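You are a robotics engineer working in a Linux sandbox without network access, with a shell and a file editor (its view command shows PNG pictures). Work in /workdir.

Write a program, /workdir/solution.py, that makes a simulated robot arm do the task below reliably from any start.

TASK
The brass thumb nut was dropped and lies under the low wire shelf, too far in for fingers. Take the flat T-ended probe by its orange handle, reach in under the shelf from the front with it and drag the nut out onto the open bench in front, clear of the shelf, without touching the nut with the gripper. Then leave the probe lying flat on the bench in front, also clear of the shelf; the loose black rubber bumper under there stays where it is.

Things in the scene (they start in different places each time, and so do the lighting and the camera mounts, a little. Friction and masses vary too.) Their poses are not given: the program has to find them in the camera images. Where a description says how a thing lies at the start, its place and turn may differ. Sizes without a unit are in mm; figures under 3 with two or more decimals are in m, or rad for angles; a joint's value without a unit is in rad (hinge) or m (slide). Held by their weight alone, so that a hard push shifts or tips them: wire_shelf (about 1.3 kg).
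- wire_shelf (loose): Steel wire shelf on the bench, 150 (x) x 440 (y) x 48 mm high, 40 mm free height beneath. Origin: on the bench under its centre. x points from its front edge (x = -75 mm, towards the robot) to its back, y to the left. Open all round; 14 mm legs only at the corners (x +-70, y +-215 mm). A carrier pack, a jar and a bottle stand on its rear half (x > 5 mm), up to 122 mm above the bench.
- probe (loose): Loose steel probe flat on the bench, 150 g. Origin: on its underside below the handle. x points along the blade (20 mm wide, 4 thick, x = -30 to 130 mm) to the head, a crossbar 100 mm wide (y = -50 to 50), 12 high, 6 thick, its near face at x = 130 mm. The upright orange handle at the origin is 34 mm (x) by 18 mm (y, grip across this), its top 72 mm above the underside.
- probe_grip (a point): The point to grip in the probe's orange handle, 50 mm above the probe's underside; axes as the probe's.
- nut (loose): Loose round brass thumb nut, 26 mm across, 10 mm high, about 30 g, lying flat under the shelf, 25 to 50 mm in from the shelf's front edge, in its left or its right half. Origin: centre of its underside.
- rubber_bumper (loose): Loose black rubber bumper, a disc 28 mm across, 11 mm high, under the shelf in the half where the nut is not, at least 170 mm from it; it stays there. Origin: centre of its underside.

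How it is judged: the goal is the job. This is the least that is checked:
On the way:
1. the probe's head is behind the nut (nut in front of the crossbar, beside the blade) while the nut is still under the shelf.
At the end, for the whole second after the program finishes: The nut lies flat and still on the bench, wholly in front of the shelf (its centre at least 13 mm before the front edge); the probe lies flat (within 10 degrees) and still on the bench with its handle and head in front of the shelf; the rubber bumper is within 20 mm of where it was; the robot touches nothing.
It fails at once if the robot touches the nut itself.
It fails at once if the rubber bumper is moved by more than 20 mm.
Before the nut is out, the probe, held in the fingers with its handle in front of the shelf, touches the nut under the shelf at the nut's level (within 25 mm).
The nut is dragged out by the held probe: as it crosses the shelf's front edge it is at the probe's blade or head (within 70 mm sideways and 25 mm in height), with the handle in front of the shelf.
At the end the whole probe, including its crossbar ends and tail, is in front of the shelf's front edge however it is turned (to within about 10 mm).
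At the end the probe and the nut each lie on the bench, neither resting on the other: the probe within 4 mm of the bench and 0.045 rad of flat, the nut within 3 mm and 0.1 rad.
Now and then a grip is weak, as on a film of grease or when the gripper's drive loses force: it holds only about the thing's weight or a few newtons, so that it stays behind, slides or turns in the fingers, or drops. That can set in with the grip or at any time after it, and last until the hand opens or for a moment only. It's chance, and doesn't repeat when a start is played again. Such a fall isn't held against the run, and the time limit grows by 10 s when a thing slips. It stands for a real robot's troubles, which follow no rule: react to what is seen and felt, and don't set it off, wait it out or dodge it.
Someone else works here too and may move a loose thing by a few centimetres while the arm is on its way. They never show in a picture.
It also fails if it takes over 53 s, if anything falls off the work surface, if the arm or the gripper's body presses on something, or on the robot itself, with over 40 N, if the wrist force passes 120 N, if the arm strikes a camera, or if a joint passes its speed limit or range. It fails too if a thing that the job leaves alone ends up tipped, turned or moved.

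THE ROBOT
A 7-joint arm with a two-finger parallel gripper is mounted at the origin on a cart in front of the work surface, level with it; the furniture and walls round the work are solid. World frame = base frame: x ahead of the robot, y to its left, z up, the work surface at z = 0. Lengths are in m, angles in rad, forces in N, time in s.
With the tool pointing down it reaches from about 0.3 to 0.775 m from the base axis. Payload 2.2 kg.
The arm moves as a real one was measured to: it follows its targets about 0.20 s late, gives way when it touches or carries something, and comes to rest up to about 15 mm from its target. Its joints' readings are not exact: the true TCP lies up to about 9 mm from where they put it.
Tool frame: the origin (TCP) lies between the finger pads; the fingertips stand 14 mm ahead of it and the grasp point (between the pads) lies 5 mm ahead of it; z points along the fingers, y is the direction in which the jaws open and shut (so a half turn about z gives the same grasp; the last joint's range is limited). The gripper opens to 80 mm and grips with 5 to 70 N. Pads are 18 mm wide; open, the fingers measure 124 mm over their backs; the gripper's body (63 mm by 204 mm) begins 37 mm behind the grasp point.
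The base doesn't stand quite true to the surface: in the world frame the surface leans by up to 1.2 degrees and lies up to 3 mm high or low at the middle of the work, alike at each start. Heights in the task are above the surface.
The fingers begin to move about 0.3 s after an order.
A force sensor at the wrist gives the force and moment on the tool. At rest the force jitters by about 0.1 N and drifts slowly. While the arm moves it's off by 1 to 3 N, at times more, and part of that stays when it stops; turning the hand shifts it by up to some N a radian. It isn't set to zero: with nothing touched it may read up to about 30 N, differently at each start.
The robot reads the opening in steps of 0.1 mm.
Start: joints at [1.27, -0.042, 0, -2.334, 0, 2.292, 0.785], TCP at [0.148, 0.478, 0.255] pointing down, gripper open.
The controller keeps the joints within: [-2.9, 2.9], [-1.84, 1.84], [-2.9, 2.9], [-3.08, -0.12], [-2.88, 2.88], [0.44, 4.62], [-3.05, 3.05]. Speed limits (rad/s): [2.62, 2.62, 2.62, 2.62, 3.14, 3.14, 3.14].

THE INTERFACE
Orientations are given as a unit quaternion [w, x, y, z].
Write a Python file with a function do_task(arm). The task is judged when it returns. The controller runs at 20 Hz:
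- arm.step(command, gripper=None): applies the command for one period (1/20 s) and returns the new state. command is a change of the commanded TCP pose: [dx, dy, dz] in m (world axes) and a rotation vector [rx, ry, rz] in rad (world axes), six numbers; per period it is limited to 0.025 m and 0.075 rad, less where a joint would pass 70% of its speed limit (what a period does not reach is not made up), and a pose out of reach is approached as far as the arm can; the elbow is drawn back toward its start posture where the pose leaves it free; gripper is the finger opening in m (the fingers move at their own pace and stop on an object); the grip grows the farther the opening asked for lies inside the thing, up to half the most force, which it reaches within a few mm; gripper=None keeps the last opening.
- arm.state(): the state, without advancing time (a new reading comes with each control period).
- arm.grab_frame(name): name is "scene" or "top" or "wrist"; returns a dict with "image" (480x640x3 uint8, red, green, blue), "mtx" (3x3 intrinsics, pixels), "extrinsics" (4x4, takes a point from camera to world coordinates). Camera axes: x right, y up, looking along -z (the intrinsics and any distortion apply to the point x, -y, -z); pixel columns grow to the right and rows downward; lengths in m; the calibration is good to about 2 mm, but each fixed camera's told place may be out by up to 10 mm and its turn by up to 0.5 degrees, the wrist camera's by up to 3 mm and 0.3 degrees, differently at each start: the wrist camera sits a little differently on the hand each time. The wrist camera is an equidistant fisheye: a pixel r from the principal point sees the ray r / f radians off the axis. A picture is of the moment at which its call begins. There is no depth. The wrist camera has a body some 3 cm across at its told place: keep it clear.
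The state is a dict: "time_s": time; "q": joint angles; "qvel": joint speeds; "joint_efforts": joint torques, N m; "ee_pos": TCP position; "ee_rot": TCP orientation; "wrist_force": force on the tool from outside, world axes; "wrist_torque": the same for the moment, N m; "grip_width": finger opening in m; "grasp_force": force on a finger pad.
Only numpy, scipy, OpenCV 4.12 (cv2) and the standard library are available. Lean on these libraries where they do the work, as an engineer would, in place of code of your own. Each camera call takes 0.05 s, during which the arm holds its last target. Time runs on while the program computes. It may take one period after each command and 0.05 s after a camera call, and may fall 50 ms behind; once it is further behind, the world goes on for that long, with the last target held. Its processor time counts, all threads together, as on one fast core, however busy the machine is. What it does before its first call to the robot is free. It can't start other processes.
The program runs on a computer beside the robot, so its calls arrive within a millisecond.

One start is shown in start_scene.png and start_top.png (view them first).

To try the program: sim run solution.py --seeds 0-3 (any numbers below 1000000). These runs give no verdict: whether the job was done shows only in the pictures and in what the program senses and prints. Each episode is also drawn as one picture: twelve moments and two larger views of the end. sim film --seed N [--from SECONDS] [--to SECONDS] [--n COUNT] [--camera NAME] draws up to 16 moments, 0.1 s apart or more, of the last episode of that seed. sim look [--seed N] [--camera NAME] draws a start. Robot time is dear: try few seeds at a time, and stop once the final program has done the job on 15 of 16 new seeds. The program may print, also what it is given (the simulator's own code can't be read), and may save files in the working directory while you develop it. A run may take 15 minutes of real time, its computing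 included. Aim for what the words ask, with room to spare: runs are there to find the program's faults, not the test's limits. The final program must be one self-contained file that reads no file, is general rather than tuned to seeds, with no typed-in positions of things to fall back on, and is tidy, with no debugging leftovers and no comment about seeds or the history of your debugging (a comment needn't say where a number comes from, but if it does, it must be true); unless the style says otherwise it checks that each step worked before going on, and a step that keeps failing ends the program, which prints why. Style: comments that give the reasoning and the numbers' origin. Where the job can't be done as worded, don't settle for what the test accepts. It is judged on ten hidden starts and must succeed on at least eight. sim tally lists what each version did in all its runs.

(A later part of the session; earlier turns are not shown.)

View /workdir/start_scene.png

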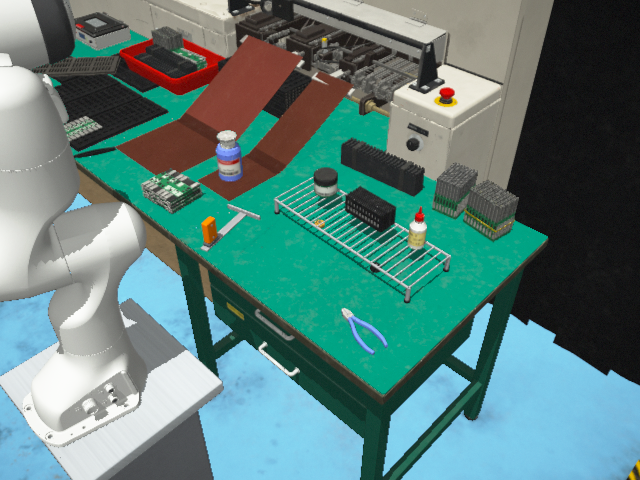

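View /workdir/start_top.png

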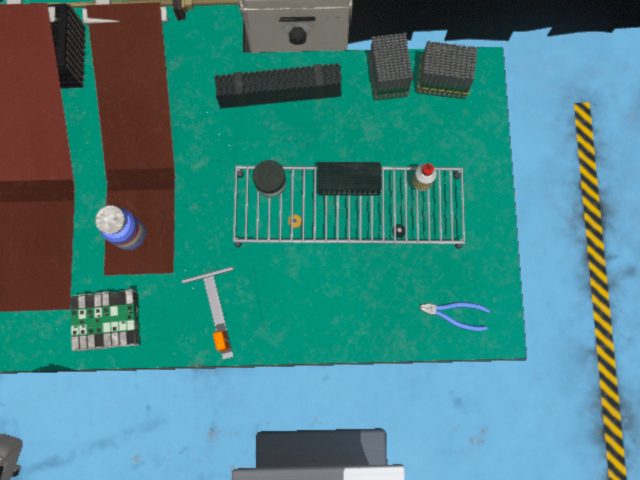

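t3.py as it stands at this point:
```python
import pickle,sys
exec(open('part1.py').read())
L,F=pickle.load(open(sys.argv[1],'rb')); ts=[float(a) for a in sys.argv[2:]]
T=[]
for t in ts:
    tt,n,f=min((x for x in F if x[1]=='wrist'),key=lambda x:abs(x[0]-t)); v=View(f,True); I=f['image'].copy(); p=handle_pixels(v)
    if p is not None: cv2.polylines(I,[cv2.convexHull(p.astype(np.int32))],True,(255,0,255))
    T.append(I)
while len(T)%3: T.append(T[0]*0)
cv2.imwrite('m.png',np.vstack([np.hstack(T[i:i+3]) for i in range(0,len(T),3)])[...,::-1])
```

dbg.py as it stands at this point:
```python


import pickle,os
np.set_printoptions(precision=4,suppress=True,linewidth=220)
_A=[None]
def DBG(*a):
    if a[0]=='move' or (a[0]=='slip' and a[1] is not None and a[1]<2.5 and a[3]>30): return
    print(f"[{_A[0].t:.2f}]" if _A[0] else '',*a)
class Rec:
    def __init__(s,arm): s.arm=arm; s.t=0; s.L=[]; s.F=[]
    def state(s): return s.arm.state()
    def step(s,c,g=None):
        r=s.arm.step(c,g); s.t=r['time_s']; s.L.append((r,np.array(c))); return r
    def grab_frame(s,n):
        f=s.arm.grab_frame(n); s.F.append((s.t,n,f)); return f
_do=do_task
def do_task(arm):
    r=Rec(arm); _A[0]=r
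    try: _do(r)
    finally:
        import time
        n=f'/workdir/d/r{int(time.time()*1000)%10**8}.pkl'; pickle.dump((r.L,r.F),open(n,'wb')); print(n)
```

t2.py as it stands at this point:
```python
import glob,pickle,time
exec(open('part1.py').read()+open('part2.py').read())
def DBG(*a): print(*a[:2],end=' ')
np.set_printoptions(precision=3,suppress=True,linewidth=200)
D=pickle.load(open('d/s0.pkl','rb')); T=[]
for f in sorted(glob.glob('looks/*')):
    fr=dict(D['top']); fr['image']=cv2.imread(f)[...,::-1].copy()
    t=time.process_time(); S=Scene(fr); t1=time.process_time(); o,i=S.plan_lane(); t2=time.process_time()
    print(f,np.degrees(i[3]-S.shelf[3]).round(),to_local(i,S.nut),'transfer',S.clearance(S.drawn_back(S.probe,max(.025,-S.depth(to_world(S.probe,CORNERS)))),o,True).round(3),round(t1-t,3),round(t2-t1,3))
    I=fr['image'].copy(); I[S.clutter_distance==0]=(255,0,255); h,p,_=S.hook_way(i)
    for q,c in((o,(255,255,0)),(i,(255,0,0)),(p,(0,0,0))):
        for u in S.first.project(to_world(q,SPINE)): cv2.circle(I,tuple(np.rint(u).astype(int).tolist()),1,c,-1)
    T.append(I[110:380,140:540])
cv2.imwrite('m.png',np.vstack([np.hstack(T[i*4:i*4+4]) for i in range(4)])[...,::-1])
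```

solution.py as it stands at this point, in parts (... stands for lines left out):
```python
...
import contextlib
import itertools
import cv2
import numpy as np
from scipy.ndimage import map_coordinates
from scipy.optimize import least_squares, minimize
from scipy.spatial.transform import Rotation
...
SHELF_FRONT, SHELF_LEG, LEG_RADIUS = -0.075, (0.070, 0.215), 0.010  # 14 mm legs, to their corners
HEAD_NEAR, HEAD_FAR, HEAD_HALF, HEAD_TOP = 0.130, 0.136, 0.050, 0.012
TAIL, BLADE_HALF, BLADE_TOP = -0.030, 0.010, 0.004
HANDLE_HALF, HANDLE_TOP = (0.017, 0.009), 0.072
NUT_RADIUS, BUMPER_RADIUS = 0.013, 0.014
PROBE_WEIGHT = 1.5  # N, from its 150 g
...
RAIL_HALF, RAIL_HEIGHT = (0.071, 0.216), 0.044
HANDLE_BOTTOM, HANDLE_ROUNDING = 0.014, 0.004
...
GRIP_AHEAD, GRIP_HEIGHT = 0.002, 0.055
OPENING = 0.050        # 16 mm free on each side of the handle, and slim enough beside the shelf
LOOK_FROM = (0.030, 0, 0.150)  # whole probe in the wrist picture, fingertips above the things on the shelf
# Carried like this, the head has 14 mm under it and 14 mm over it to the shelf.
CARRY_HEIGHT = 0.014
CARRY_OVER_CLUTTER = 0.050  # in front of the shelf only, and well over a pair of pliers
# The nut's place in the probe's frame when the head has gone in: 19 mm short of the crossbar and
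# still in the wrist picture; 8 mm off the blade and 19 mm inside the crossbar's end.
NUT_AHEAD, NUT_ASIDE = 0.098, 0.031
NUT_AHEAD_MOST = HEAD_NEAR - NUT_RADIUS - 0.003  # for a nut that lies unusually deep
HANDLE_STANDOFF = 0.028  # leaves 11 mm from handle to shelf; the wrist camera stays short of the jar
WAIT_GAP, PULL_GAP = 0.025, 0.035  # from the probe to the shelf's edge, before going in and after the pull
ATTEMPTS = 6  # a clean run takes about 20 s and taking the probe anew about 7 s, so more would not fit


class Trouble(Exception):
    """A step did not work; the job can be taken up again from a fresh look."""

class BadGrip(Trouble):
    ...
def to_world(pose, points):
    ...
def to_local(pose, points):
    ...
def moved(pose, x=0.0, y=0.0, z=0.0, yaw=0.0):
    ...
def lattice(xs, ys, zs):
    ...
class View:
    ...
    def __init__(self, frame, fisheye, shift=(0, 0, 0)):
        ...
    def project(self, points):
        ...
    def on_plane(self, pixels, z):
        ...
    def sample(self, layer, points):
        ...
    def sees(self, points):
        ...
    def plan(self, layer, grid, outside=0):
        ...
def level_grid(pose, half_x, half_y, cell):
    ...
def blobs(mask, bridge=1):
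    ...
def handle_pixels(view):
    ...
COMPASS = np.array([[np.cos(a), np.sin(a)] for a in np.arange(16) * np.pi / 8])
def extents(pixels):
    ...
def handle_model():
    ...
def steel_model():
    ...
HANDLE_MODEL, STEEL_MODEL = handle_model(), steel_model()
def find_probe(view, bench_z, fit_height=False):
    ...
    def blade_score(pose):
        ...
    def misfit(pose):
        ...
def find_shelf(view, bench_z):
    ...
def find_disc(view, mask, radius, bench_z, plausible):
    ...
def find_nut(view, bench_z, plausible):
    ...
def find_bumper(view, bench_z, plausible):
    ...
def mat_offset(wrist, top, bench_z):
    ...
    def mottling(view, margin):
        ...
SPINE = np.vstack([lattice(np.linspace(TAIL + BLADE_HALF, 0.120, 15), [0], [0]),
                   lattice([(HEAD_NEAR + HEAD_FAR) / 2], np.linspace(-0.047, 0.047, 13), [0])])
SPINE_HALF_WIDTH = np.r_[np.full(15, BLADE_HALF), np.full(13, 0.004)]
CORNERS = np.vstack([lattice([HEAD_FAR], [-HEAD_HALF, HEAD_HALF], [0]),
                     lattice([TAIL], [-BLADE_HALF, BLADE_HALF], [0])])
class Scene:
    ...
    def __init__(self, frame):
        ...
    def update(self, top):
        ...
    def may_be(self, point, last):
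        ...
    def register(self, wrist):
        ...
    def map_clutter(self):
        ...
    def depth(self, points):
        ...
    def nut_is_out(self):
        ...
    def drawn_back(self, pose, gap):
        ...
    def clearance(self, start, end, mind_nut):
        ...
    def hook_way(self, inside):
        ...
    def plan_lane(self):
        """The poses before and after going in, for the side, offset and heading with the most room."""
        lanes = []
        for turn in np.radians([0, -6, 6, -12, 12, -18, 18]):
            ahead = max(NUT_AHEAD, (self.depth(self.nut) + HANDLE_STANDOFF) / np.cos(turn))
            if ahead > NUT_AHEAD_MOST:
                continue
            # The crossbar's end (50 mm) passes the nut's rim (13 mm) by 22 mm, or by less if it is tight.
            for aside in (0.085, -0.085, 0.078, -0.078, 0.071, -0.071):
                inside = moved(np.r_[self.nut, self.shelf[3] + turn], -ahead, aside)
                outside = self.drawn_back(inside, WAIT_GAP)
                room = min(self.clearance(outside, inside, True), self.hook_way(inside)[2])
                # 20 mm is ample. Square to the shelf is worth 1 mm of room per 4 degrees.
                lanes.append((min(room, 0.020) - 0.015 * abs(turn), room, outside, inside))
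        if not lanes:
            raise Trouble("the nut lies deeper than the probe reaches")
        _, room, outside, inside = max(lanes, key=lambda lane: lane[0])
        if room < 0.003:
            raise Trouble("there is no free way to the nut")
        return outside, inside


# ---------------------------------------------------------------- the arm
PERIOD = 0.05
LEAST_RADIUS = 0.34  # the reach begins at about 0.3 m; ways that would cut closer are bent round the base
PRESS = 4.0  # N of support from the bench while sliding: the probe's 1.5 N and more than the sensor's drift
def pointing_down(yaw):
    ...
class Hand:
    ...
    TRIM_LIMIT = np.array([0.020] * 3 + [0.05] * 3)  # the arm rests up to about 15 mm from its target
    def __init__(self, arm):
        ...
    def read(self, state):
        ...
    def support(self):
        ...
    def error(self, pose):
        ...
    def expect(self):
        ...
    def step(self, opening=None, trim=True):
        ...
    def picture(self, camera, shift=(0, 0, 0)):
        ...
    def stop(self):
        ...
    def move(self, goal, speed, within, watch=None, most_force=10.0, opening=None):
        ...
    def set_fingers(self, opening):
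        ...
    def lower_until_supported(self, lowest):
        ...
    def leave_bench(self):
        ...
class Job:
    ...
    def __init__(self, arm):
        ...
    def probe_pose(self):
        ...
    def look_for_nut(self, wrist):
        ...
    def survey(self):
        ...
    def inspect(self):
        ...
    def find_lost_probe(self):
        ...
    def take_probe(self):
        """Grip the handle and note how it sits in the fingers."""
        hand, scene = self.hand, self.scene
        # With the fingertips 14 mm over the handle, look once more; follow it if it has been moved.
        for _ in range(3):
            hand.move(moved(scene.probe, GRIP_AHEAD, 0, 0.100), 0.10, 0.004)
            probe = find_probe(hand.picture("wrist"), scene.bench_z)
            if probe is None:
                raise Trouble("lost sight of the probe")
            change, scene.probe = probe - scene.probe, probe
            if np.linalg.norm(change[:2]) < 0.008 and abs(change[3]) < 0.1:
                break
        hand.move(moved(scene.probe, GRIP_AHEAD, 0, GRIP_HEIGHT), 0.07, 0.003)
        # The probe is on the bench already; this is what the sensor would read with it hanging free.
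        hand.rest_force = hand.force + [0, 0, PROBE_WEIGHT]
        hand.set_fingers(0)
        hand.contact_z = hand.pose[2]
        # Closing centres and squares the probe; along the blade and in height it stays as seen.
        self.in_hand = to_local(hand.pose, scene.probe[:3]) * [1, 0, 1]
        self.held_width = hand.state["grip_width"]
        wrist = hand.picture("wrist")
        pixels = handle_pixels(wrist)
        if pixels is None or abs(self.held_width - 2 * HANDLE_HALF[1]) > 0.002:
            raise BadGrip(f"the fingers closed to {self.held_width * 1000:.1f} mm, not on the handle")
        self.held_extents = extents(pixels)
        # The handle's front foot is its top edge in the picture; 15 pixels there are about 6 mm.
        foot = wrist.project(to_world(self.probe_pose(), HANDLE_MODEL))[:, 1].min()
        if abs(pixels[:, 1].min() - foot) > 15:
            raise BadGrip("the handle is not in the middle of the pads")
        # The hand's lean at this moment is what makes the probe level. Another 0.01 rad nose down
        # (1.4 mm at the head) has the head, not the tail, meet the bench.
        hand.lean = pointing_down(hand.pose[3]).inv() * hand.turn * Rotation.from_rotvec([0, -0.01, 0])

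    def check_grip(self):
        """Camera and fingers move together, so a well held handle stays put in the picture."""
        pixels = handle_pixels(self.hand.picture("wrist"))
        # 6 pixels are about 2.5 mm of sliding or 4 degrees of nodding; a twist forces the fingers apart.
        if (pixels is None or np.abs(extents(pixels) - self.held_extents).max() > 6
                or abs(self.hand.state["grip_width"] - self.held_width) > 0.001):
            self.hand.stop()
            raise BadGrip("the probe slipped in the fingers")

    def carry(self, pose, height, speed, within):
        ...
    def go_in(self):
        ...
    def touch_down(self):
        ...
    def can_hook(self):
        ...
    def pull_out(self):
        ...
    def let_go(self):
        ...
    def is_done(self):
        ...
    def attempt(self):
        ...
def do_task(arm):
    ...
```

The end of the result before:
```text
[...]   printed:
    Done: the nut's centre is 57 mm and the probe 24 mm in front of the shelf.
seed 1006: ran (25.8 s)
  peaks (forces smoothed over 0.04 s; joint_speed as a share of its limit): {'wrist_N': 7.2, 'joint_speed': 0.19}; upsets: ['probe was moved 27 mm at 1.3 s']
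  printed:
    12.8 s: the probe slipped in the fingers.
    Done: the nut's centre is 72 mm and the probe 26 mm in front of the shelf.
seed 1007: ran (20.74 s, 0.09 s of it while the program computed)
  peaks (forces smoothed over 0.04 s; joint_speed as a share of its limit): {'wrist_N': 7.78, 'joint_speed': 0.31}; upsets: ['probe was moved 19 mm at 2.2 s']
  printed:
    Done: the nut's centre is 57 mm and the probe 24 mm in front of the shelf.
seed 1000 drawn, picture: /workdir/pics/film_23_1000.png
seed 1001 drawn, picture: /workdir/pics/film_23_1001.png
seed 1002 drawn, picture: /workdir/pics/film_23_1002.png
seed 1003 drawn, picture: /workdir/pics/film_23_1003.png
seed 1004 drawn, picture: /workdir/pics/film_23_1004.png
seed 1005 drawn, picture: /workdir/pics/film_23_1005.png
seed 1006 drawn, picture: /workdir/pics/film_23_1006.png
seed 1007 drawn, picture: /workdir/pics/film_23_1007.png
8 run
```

```bash
cd /workdir; sim film --seed 1006 --from 10.4 --to 13.4 --n 16 --camera wrist; cat > mont.py <<'E'
import cv2,glob,sys,numpy as np
T=[]
for s in range(int(sys.argv[1]),int(sys.argv[2])+1):
    I=cv2.imread(sorted(glob.glob(f'pics/film_{sys.argv[3]}_{s}.png'))[-1])[675:]
    T.append(np.hstack([I[:330,:600],I[60:390,680:1120]]))
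cv2.imwrite('m.png',np.vstack([np.hstack(T[i:i+2]) for i in range(0,len(T),2)]))
E
python3 mont.py 1000 1007 23; ls -t pics | head -1
```

View /workdir/m.png

```text
picture: /workdir/pics/part_0_1006.png
part_0_1006.png
```

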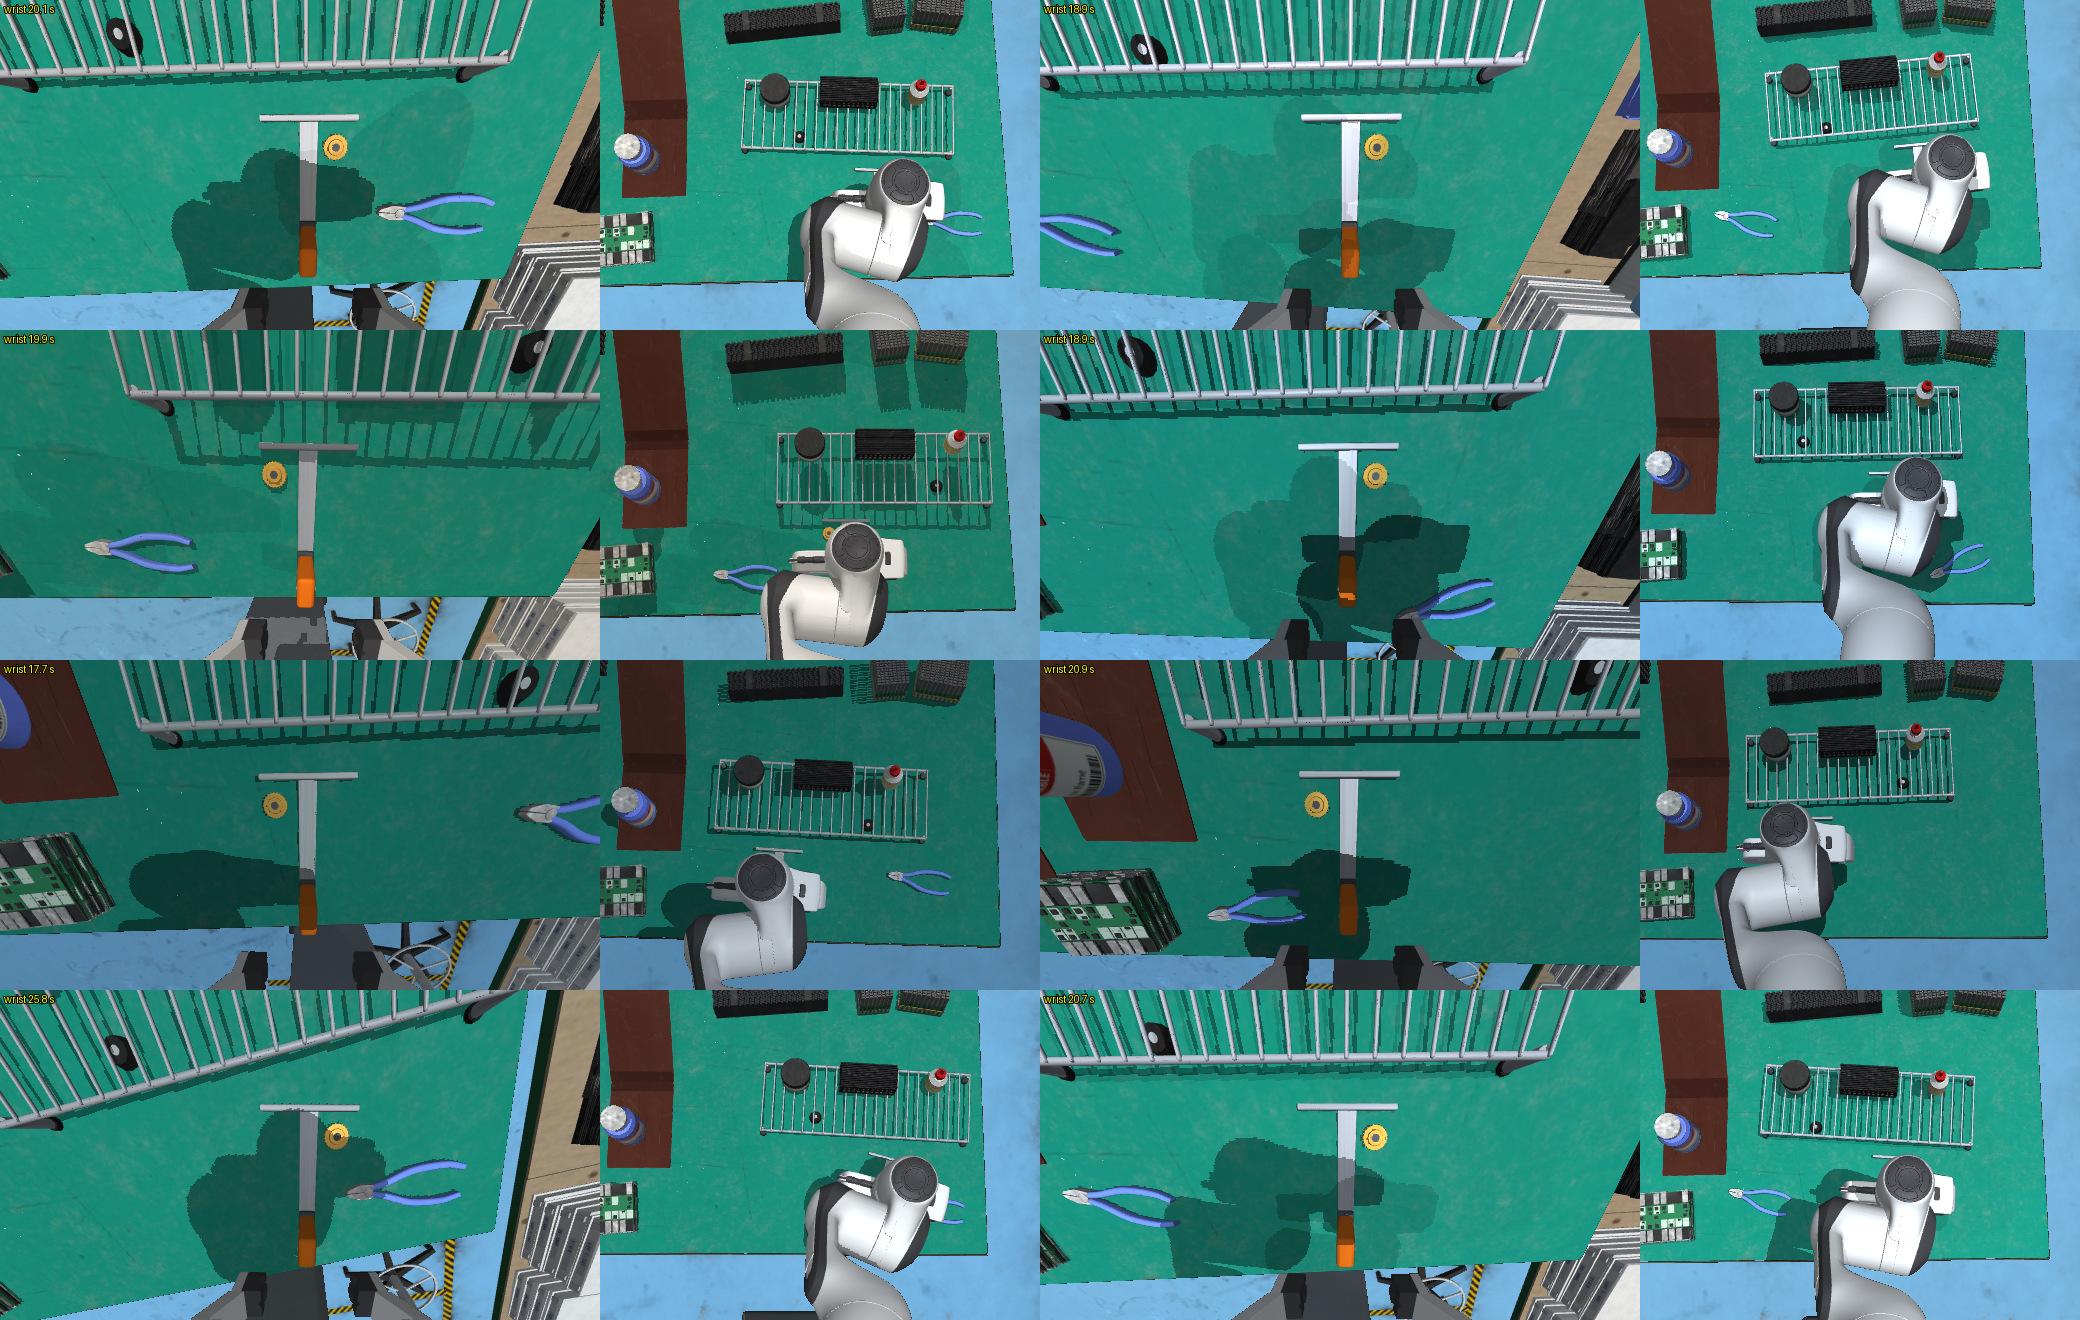

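View /workdir/pics/part_0_1006.png

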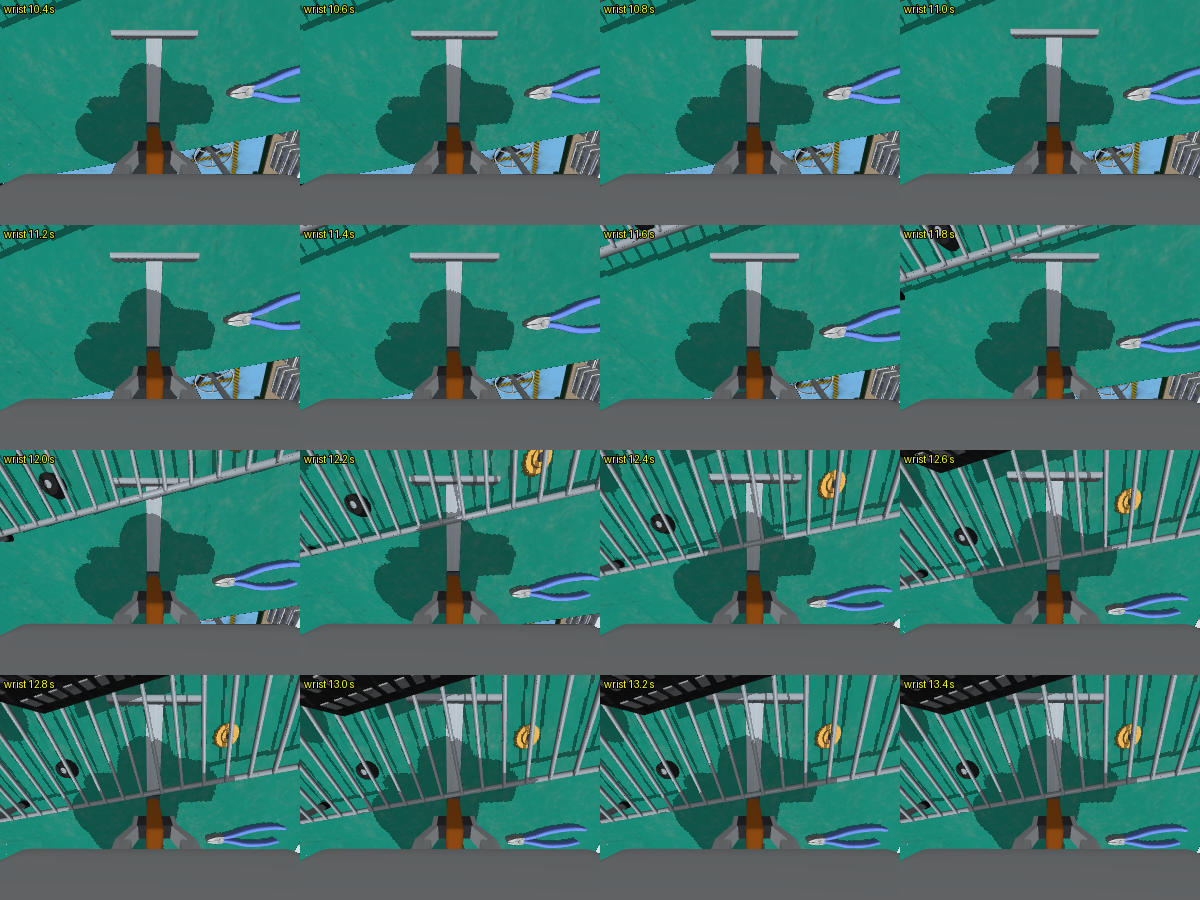

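```bash
cd /workdir; sed "s/a\[1\]<2.5/a[1]<0/; s/if a\[0\]=='move' or /if /" dev.py > dev2.py; sim run dev2.py --seeds 1006 | tee log.txt; f=$(grep -o '/workdir/d/r[0-9]*.pkl' log.txt); python3 t3.py $f 6.2 7.5 10 12 12.5 13
```

View /workdir/m.png

```text
seed 1006: ran (21.85 s, 0.05 s of it while the program computed)
  peaks (forces smoothed over 0.04 s; joint_speed as a share of its limit): {'wrist_N': 6.3, 'joint_speed': 0.19}; upsets: ['probe was moved 27 mm at 1.4 s']
  printed:
    [2.15] move [ 0.4719  0.1938  0.15   -0.0573] err [  8.1876  -3.2613  -0.9022  10.457    7.2722 -29.3   ] steps over 3
    [2.15] inspect [ 0.4804  0.1897  0.0026 -0.0522] 0.03891478993051725
    [2.65] move [ 0.5104  0.1881  0.1526 -0.0522] err [ 9.2117 -7.3606 -1.4939  3.5568 20.4768 11.7987] steps over 3
    [2.65] inspect [ 0.4811  0.188   0.0021 -0.0478] 0.001832885313402632
    [2.65] register [ 0.014 -0.002  0.   ]
    [2.65] nut by wrist None was [ 0.633  -0.2548  0.    ]
    [4.25] move [ 0.4831  0.1879  0.1021 -0.0478] err [ -3.128   -2.0335   0.9984 -10.3904  -4.0741   4.9641] steps over 19
    [5.50] move [ 0.4822  0.1888  0.0571 -0.0491] err [  1.9317   1.5463  -1.0514  -2.1967   7.1367 -11.1751] steps over 11
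    [6.30] grip [-0.003   0.     -0.0564] 0.017854 foot 1.2084834363821528
    [6.30] register [-0.004  0.002  0.   ]
    [6.30] lane 0.021173383373813057 [ 0.4241 -0.1116  0.0021 -0.2537] [ 0.555  -0.1455  0.0021 -0.2537] [-0.033  -0.1128  0.    ] [ 0.6665 -0.1412  0.0021 -0.0443]
    [6.85] slip 0.5 0.017854 35 -1.2
    [7.30] slip 0.4 0.017854 35 -0.3
    [7.30] move [ 0.4832  0.1883  0.0725 -0.0365] err [-3.026  -1.1154  4.9203 -2.429   3.2337 -3.2818] steps over 10
    [7.30] slip 0.5 0.017854 35 -0.3
    [7.80] slip 0.9 0.017854 35 -2.1
    [8.00] move [ 0.4475  0.1899  0.0725 -0.0365] err [ -4.3161  -0.2439   2.0815   5.3321 -25.882    0.2872] steps over 3
    [8.00] slip 0.9 0.017854 35 -0.3
    [8.45] slip 0.9 0.017854 35 -0.4
    [8.90] slip 0.9 0.017854 35 0.5
    [9.35] slip 0.4 0.017854 35 -0.7
    [9.80] slip 0.4 0.017854 35 0.3
    [10.25] slip 0.4 0.017854 35 -0.9
    [10.70] slip 0.4 0.017854 35 -0.3
    [10.90] move [ 0.427  -0.1124  0.0725 -0.2537] err [ 0.9791 -2.8151 -3.6539 -3.6697 11.4911  2.0355] steps over 17
    [10.90] slip 0.4 0.017854 35 -0.4
    [10.90] register [-0.002 -0.002  0.   ]
    [10.90] lane 0.021173078570232127 [ 0.4221 -0.1136  0.0021 -0.2538] [ 0.553  -0.1475  0.0021 -0.2538] [-0.033  -0.1128  0.    ] [ 0.6645 -0.1431  0.0021 -0.0443]
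    [11.45] slip 0.4 0.017854 35 -0.2
    [11.90] slip 0.4 0.017854 35 -0.4
    [12.35] slip 0.7 0.017854 35 -0.4
    [12.80] slip 0.4 0.017854 35 -0.0
    [12.80] move [ 0.5559 -0.1483  0.0725 -0.2538] err [ 1.7479 -0.2631  3.1819 -0.5135 -1.729  -4.7351] steps over 2
    [12.80] slip 0.4 0.017854 35 -0.0
    [13.90] slip 1.0 0.017854 35 3.0
    [13.90] touch [ 0.5523 -0.1473  0.0083 -0.2532] expected 0.002113995437325335
    [13.90] nut by wrist [ 0.6249 -0.2545  0.0083] was [ 0.6265 -0.2544  0.0021]
    [13.90] inside [ 0.0972 -0.0856  0.    ]
    [14.40] slip 1.0 0.017854 35 1.2
    [14.85] slip 1.0 0.017854 35 0.9
    [15.05] move [ 0.5415 -0.2009  0.0647 -0.2532] err [-0.1883 -2.914   0.395   3.6839 -3.2416 12.674 ] steps over 0
    [15.05] slip 1.0 0.017854 35 2.4
    [15.05] nut by wrist [ 0.6236 -0.2547  0.0083] was [ 0.6249 -0.2545  0.0083]
    [15.05] hooked [ 0.097  -0.0332  0.0004]
    [15.55] slip 1.3 0.017854 35 2.5
    [16.00] slip 1.0 0.017854 35 7.2
    [16.45] slip 1.0 0.017854 35 6.4
    [16.90] slip 1.3 0.017854 35 4.8
    [17.30] move [ 0.4128 -0.1646  0.0647 -0.2532] err [-1.3598 -0.1296  2.9694  2.651  -5.3178 -0.4068] steps over 0
    [17.30] slip 1.3 0.017854 35 3.0
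    [17.75] slip 1.0 0.017854 35 2.1
    [18.20] slip 0.5 0.017854 35 -0.1
    [18.45] move [ 0.4225 -0.1671  0.0647 -0.2532] err [ 3.068  -1.2839  2.6311  4.7206  2.8274 -2.2968] steps over 14
    [18.45] slip 1.0 0.017854 35 1.0
    [18.45] nut by wrist [ 0.512  -0.2219  0.0083] was [ 0.6236 -0.2547  0.0083]
    [20.05] move [ 0.4225 -0.1671  0.1183 -0.2532] err [ -8.7973   1.9899   7.4977  -4.0573   2.3232 -11.3346] steps over 3
    [20.50] move [ 0.4456 -0.1726  0.1583 -0.2509] err [ 6.0451 -0.1454  7.3632 -4.4532  1.9279 -7.9554] steps over 3
    [20.50] inspect [ 0.4188 -0.1676  0.0055 -0.2634] 0.0033399407919293893
    [20.50] register [-0.    -0.004  0.   ]
    [20.50] nut by wrist [ 0.5127 -0.2255  0.0055] was [ 0.512  -0.2259  0.0083]
    [20.50] final nut depth -0.07318212002434397 probe -0.025943047925234775 [ 0.1057 -0.0315  0.    ]
    Done: the nut's centre is 73 mm and the probe 26 mm in front of the shelf.
    /workdir/d/r16544637.pkl
seed 1006 drawn, picture: /workdir/pics/film_24_1006.png
1 run
```

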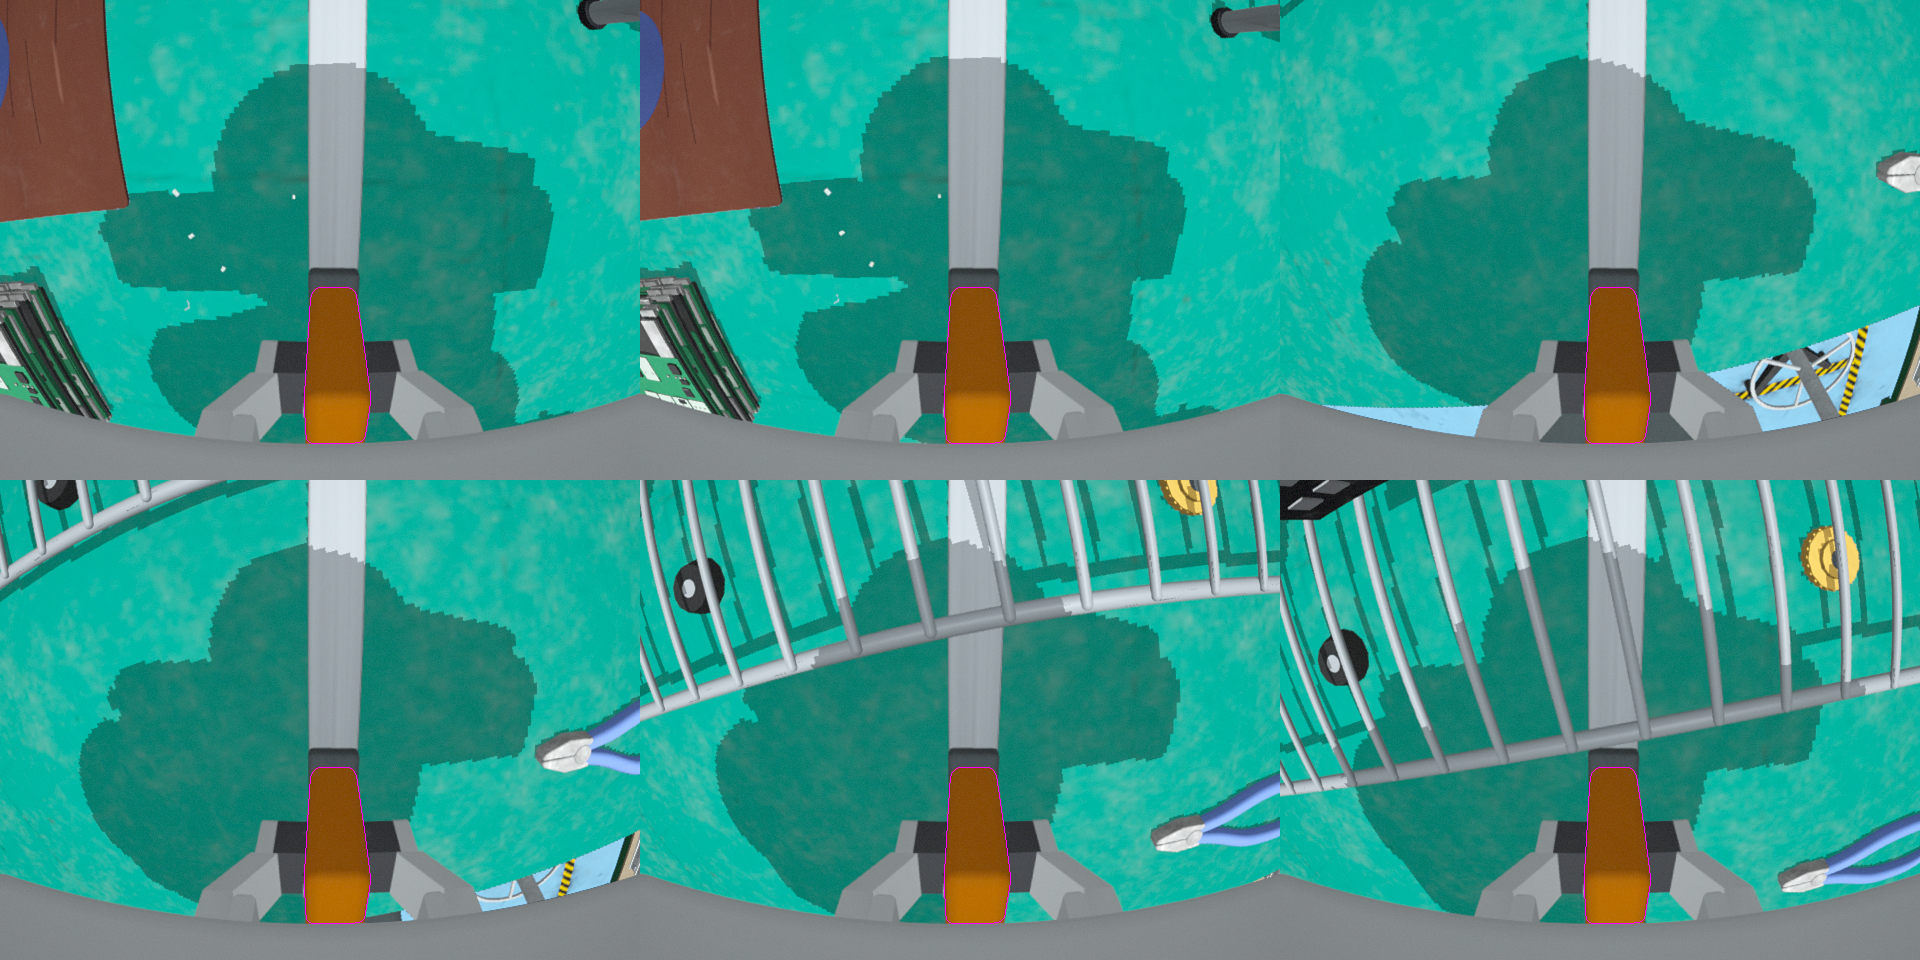

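```bash
cd /workdir; sim film --seed 1006 --from 10.4 --to 13.4 --n 4 --camera wrist; python3 - <<'E'
def rep(s,a,b):
    assert s.count(a)==1,a
    return s.replace(a,b)
s=open('solution.py').read()
s=rep(s,'''HANDLE_STANDOFF = 0.028  # leaves 11 mm from handle to shelf; the wrist camera stays short of the jar
''','''# From the probe's origin to the shelf's edge. The least leaves 11 mm between handle and rail and keeps
# the wrist camera short of the jar. Within 40 mm the rail may hide the handle's foot from that camera.
STANDOFF_LEAST, STANDOFF_IN_VIEW, STANDOFF_WANTED = 0.028, 0.040, 0.044
''')
a=s.index("        for turn in np.radians([0, -6"); b=s.index("        if not lanes:")
s=s[:a]+'''        # The crossbar's end (50 mm) passes the nut's rim (13 mm) by 22 mm, or by less if it is tight.
        for turn, aside in itertools.product(np.radians([0, -6, 6, -12, 12, -18, 18]),
                                             [0.085, -0.085, 0.078, -0.078, 0.071, -0.071]):
            inside = moved(np.r_[self.nut, self.shelf[3] + turn], -NUT_AHEAD, aside)
            too_close = self.depth(inside[:3]) + STANDOFF_WANTED
            inside = moved(inside, -np.clip(too_close / np.cos(turn), 0, NUT_AHEAD_MOST - NUT_AHEAD))
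            hooked, _, pull_room = self.hook_way(inside)
            standoff = -self.depth([inside[:3], hooked[:3]])
            if standoff < STANDOFF_LEAST:
                continue
            outside = self.drawn_back(inside, WAIT_GAP)
            room = min(self.clearance(outside, inside, True), pull_room)
            # 20 mm of room is ample. 1 mm of it is worth 4 degrees of slant or 4 mm of lacking standoff.
            merit = min(room, 0.020) - 0.015 * abs(turn) - max(STANDOFF_WANTED - standoff, 0) / 4
            lanes.append((merit, room, outside, inside))
'''+s[b:]
s=rep(s,'''        self.held_extents = extents(pixels)
        # The handle's front foot is its top edge in the picture; 15 pixels there are about 6 mm.
        foot = wrist.project(to_world(self.probe_pose(), HANDLE_MODEL))[:, 1].min()
        if abs(pixels[:, 1].min() - foot) > 15:
            raise BadGrip("the handle is not in the middle of the pads")
''','''        self.held_extents = None
        if self.handle_in_view():
            self.held_extents = extents(pixels)
            # The handle's front foot is its top edge in the picture; 15 pixels there are about 6 mm.
            foot = wrist.project(to_world(self.probe_pose(), HANDLE_MODEL))[:, 1].min()
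            if abs(pixels[:, 1].min() - foot) > 15:
                raise BadGrip("the handle is not in the middle of the pads")
''')
a=s.index("    def check_grip"); b=s.index("            self.hand.stop()\n            raise BadGrip(\"the probe slipped")
s=s[:a]+'''    def handle_in_view(self):
        return self.scene.depth(self.probe_pose()[:3]) < -STANDOFF_IN_VIEW

    def check_grip(self):
        """Camera and fingers move together, so a well held handle stays put in the picture."""
        pixels = handle_pixels(self.hand.picture("wrist"))
        # A twist forces the fingers apart, and they close if the handle is gone.
        slipped = pixels is None or abs(self.hand.state["grip_width"] - self.held_width) > 0.001
        if not slipped and self.handle_in_view():
            if self.held_extents is None:
                self.held_extents = extents(pixels)
            # 6 pixels are about 2.5 mm of sliding or 4 degrees of nodding.
            slipped = np.abs(extents(pixels) - self.held_extents).max() > 6
        if slipped:
'''+s[b:]
open('solution.py','w').write(s)
t=open('t2.py').read().replace("exec(open('part1.py').read()+open('part2.py').read())","exec(open('solution.py').read())").replace("to_local(i,S.nut),","to_local(i,S.nut),round(-S.depth(i[:3]),3),round(min(S.clearance(o,i,True),S.hook_way(i)[2]),3),")
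open('t2.py','w').write(t)
E
python3 t2.py | cut -c1-70 | awk 'NR%4==0 || $2!="0.0"'; ls -t pics | head -1
```

```bash
cd /workdir; cp pics/$(ls -t pics | head -1) m2.png
```

View /workdir/m2.png

```text
picture: /workdir/pics/part_1_1006.png
looks/10.png -6.0 [ 0.098 -0.085  0.   ] 0.052 0.021 transfer 0.057 0.
looks/12.png 0.0 [ 0.098 -0.085  0.   ] 0.05 0.021 transfer 0.046 0.11
looks/16.png 0.0 [0.098 0.085 0.   ] 0.056 0.021 transfer 0.029 0.094 
looks/2.png 0.0 [ 0.098 -0.085  0.   ] 0.058 0.021 transfer 0.048 0.06
looks/23.png -12.0 [ 0.108 -0.085  0.   ] 0.044 0.021 transfer 0.053 0
looks/27.png 0.0 [ 0.098 -0.085  0.   ] 0.064 0.021 transfer 0.055 0.0
looks/30.png 0.0 [0.098 0.085 0.   ] 0.053 0.021 transfer 0.027 0.071 
looks/34.png 0.0 [ 0.098 -0.085  0.   ] 0.057 0.021 transfer 0.049 0.0
looks/38.png 0.0 [0.098 0.085 0.   ] 0.05 0.021 transfer 0.031 0.094 0
looks/41.png 0.0 [0.098 0.085 0.   ] 0.052 0.021 transfer 0.064 0.071 
looks/45.png 0.0 [0.098 0.085 0.   ] 0.06 0.021 transfer 0.059 0.076 0
looks/49.png 0.0 [ 0.098 -0.085  0.   ] 0.06 0.021 transfer 0.059 0.07
looks/8.png 0.0 [0.098 0.085 0.   ] 0.051 0.021 transfer 0.037 0.11 0.
part_1_1006.png
```

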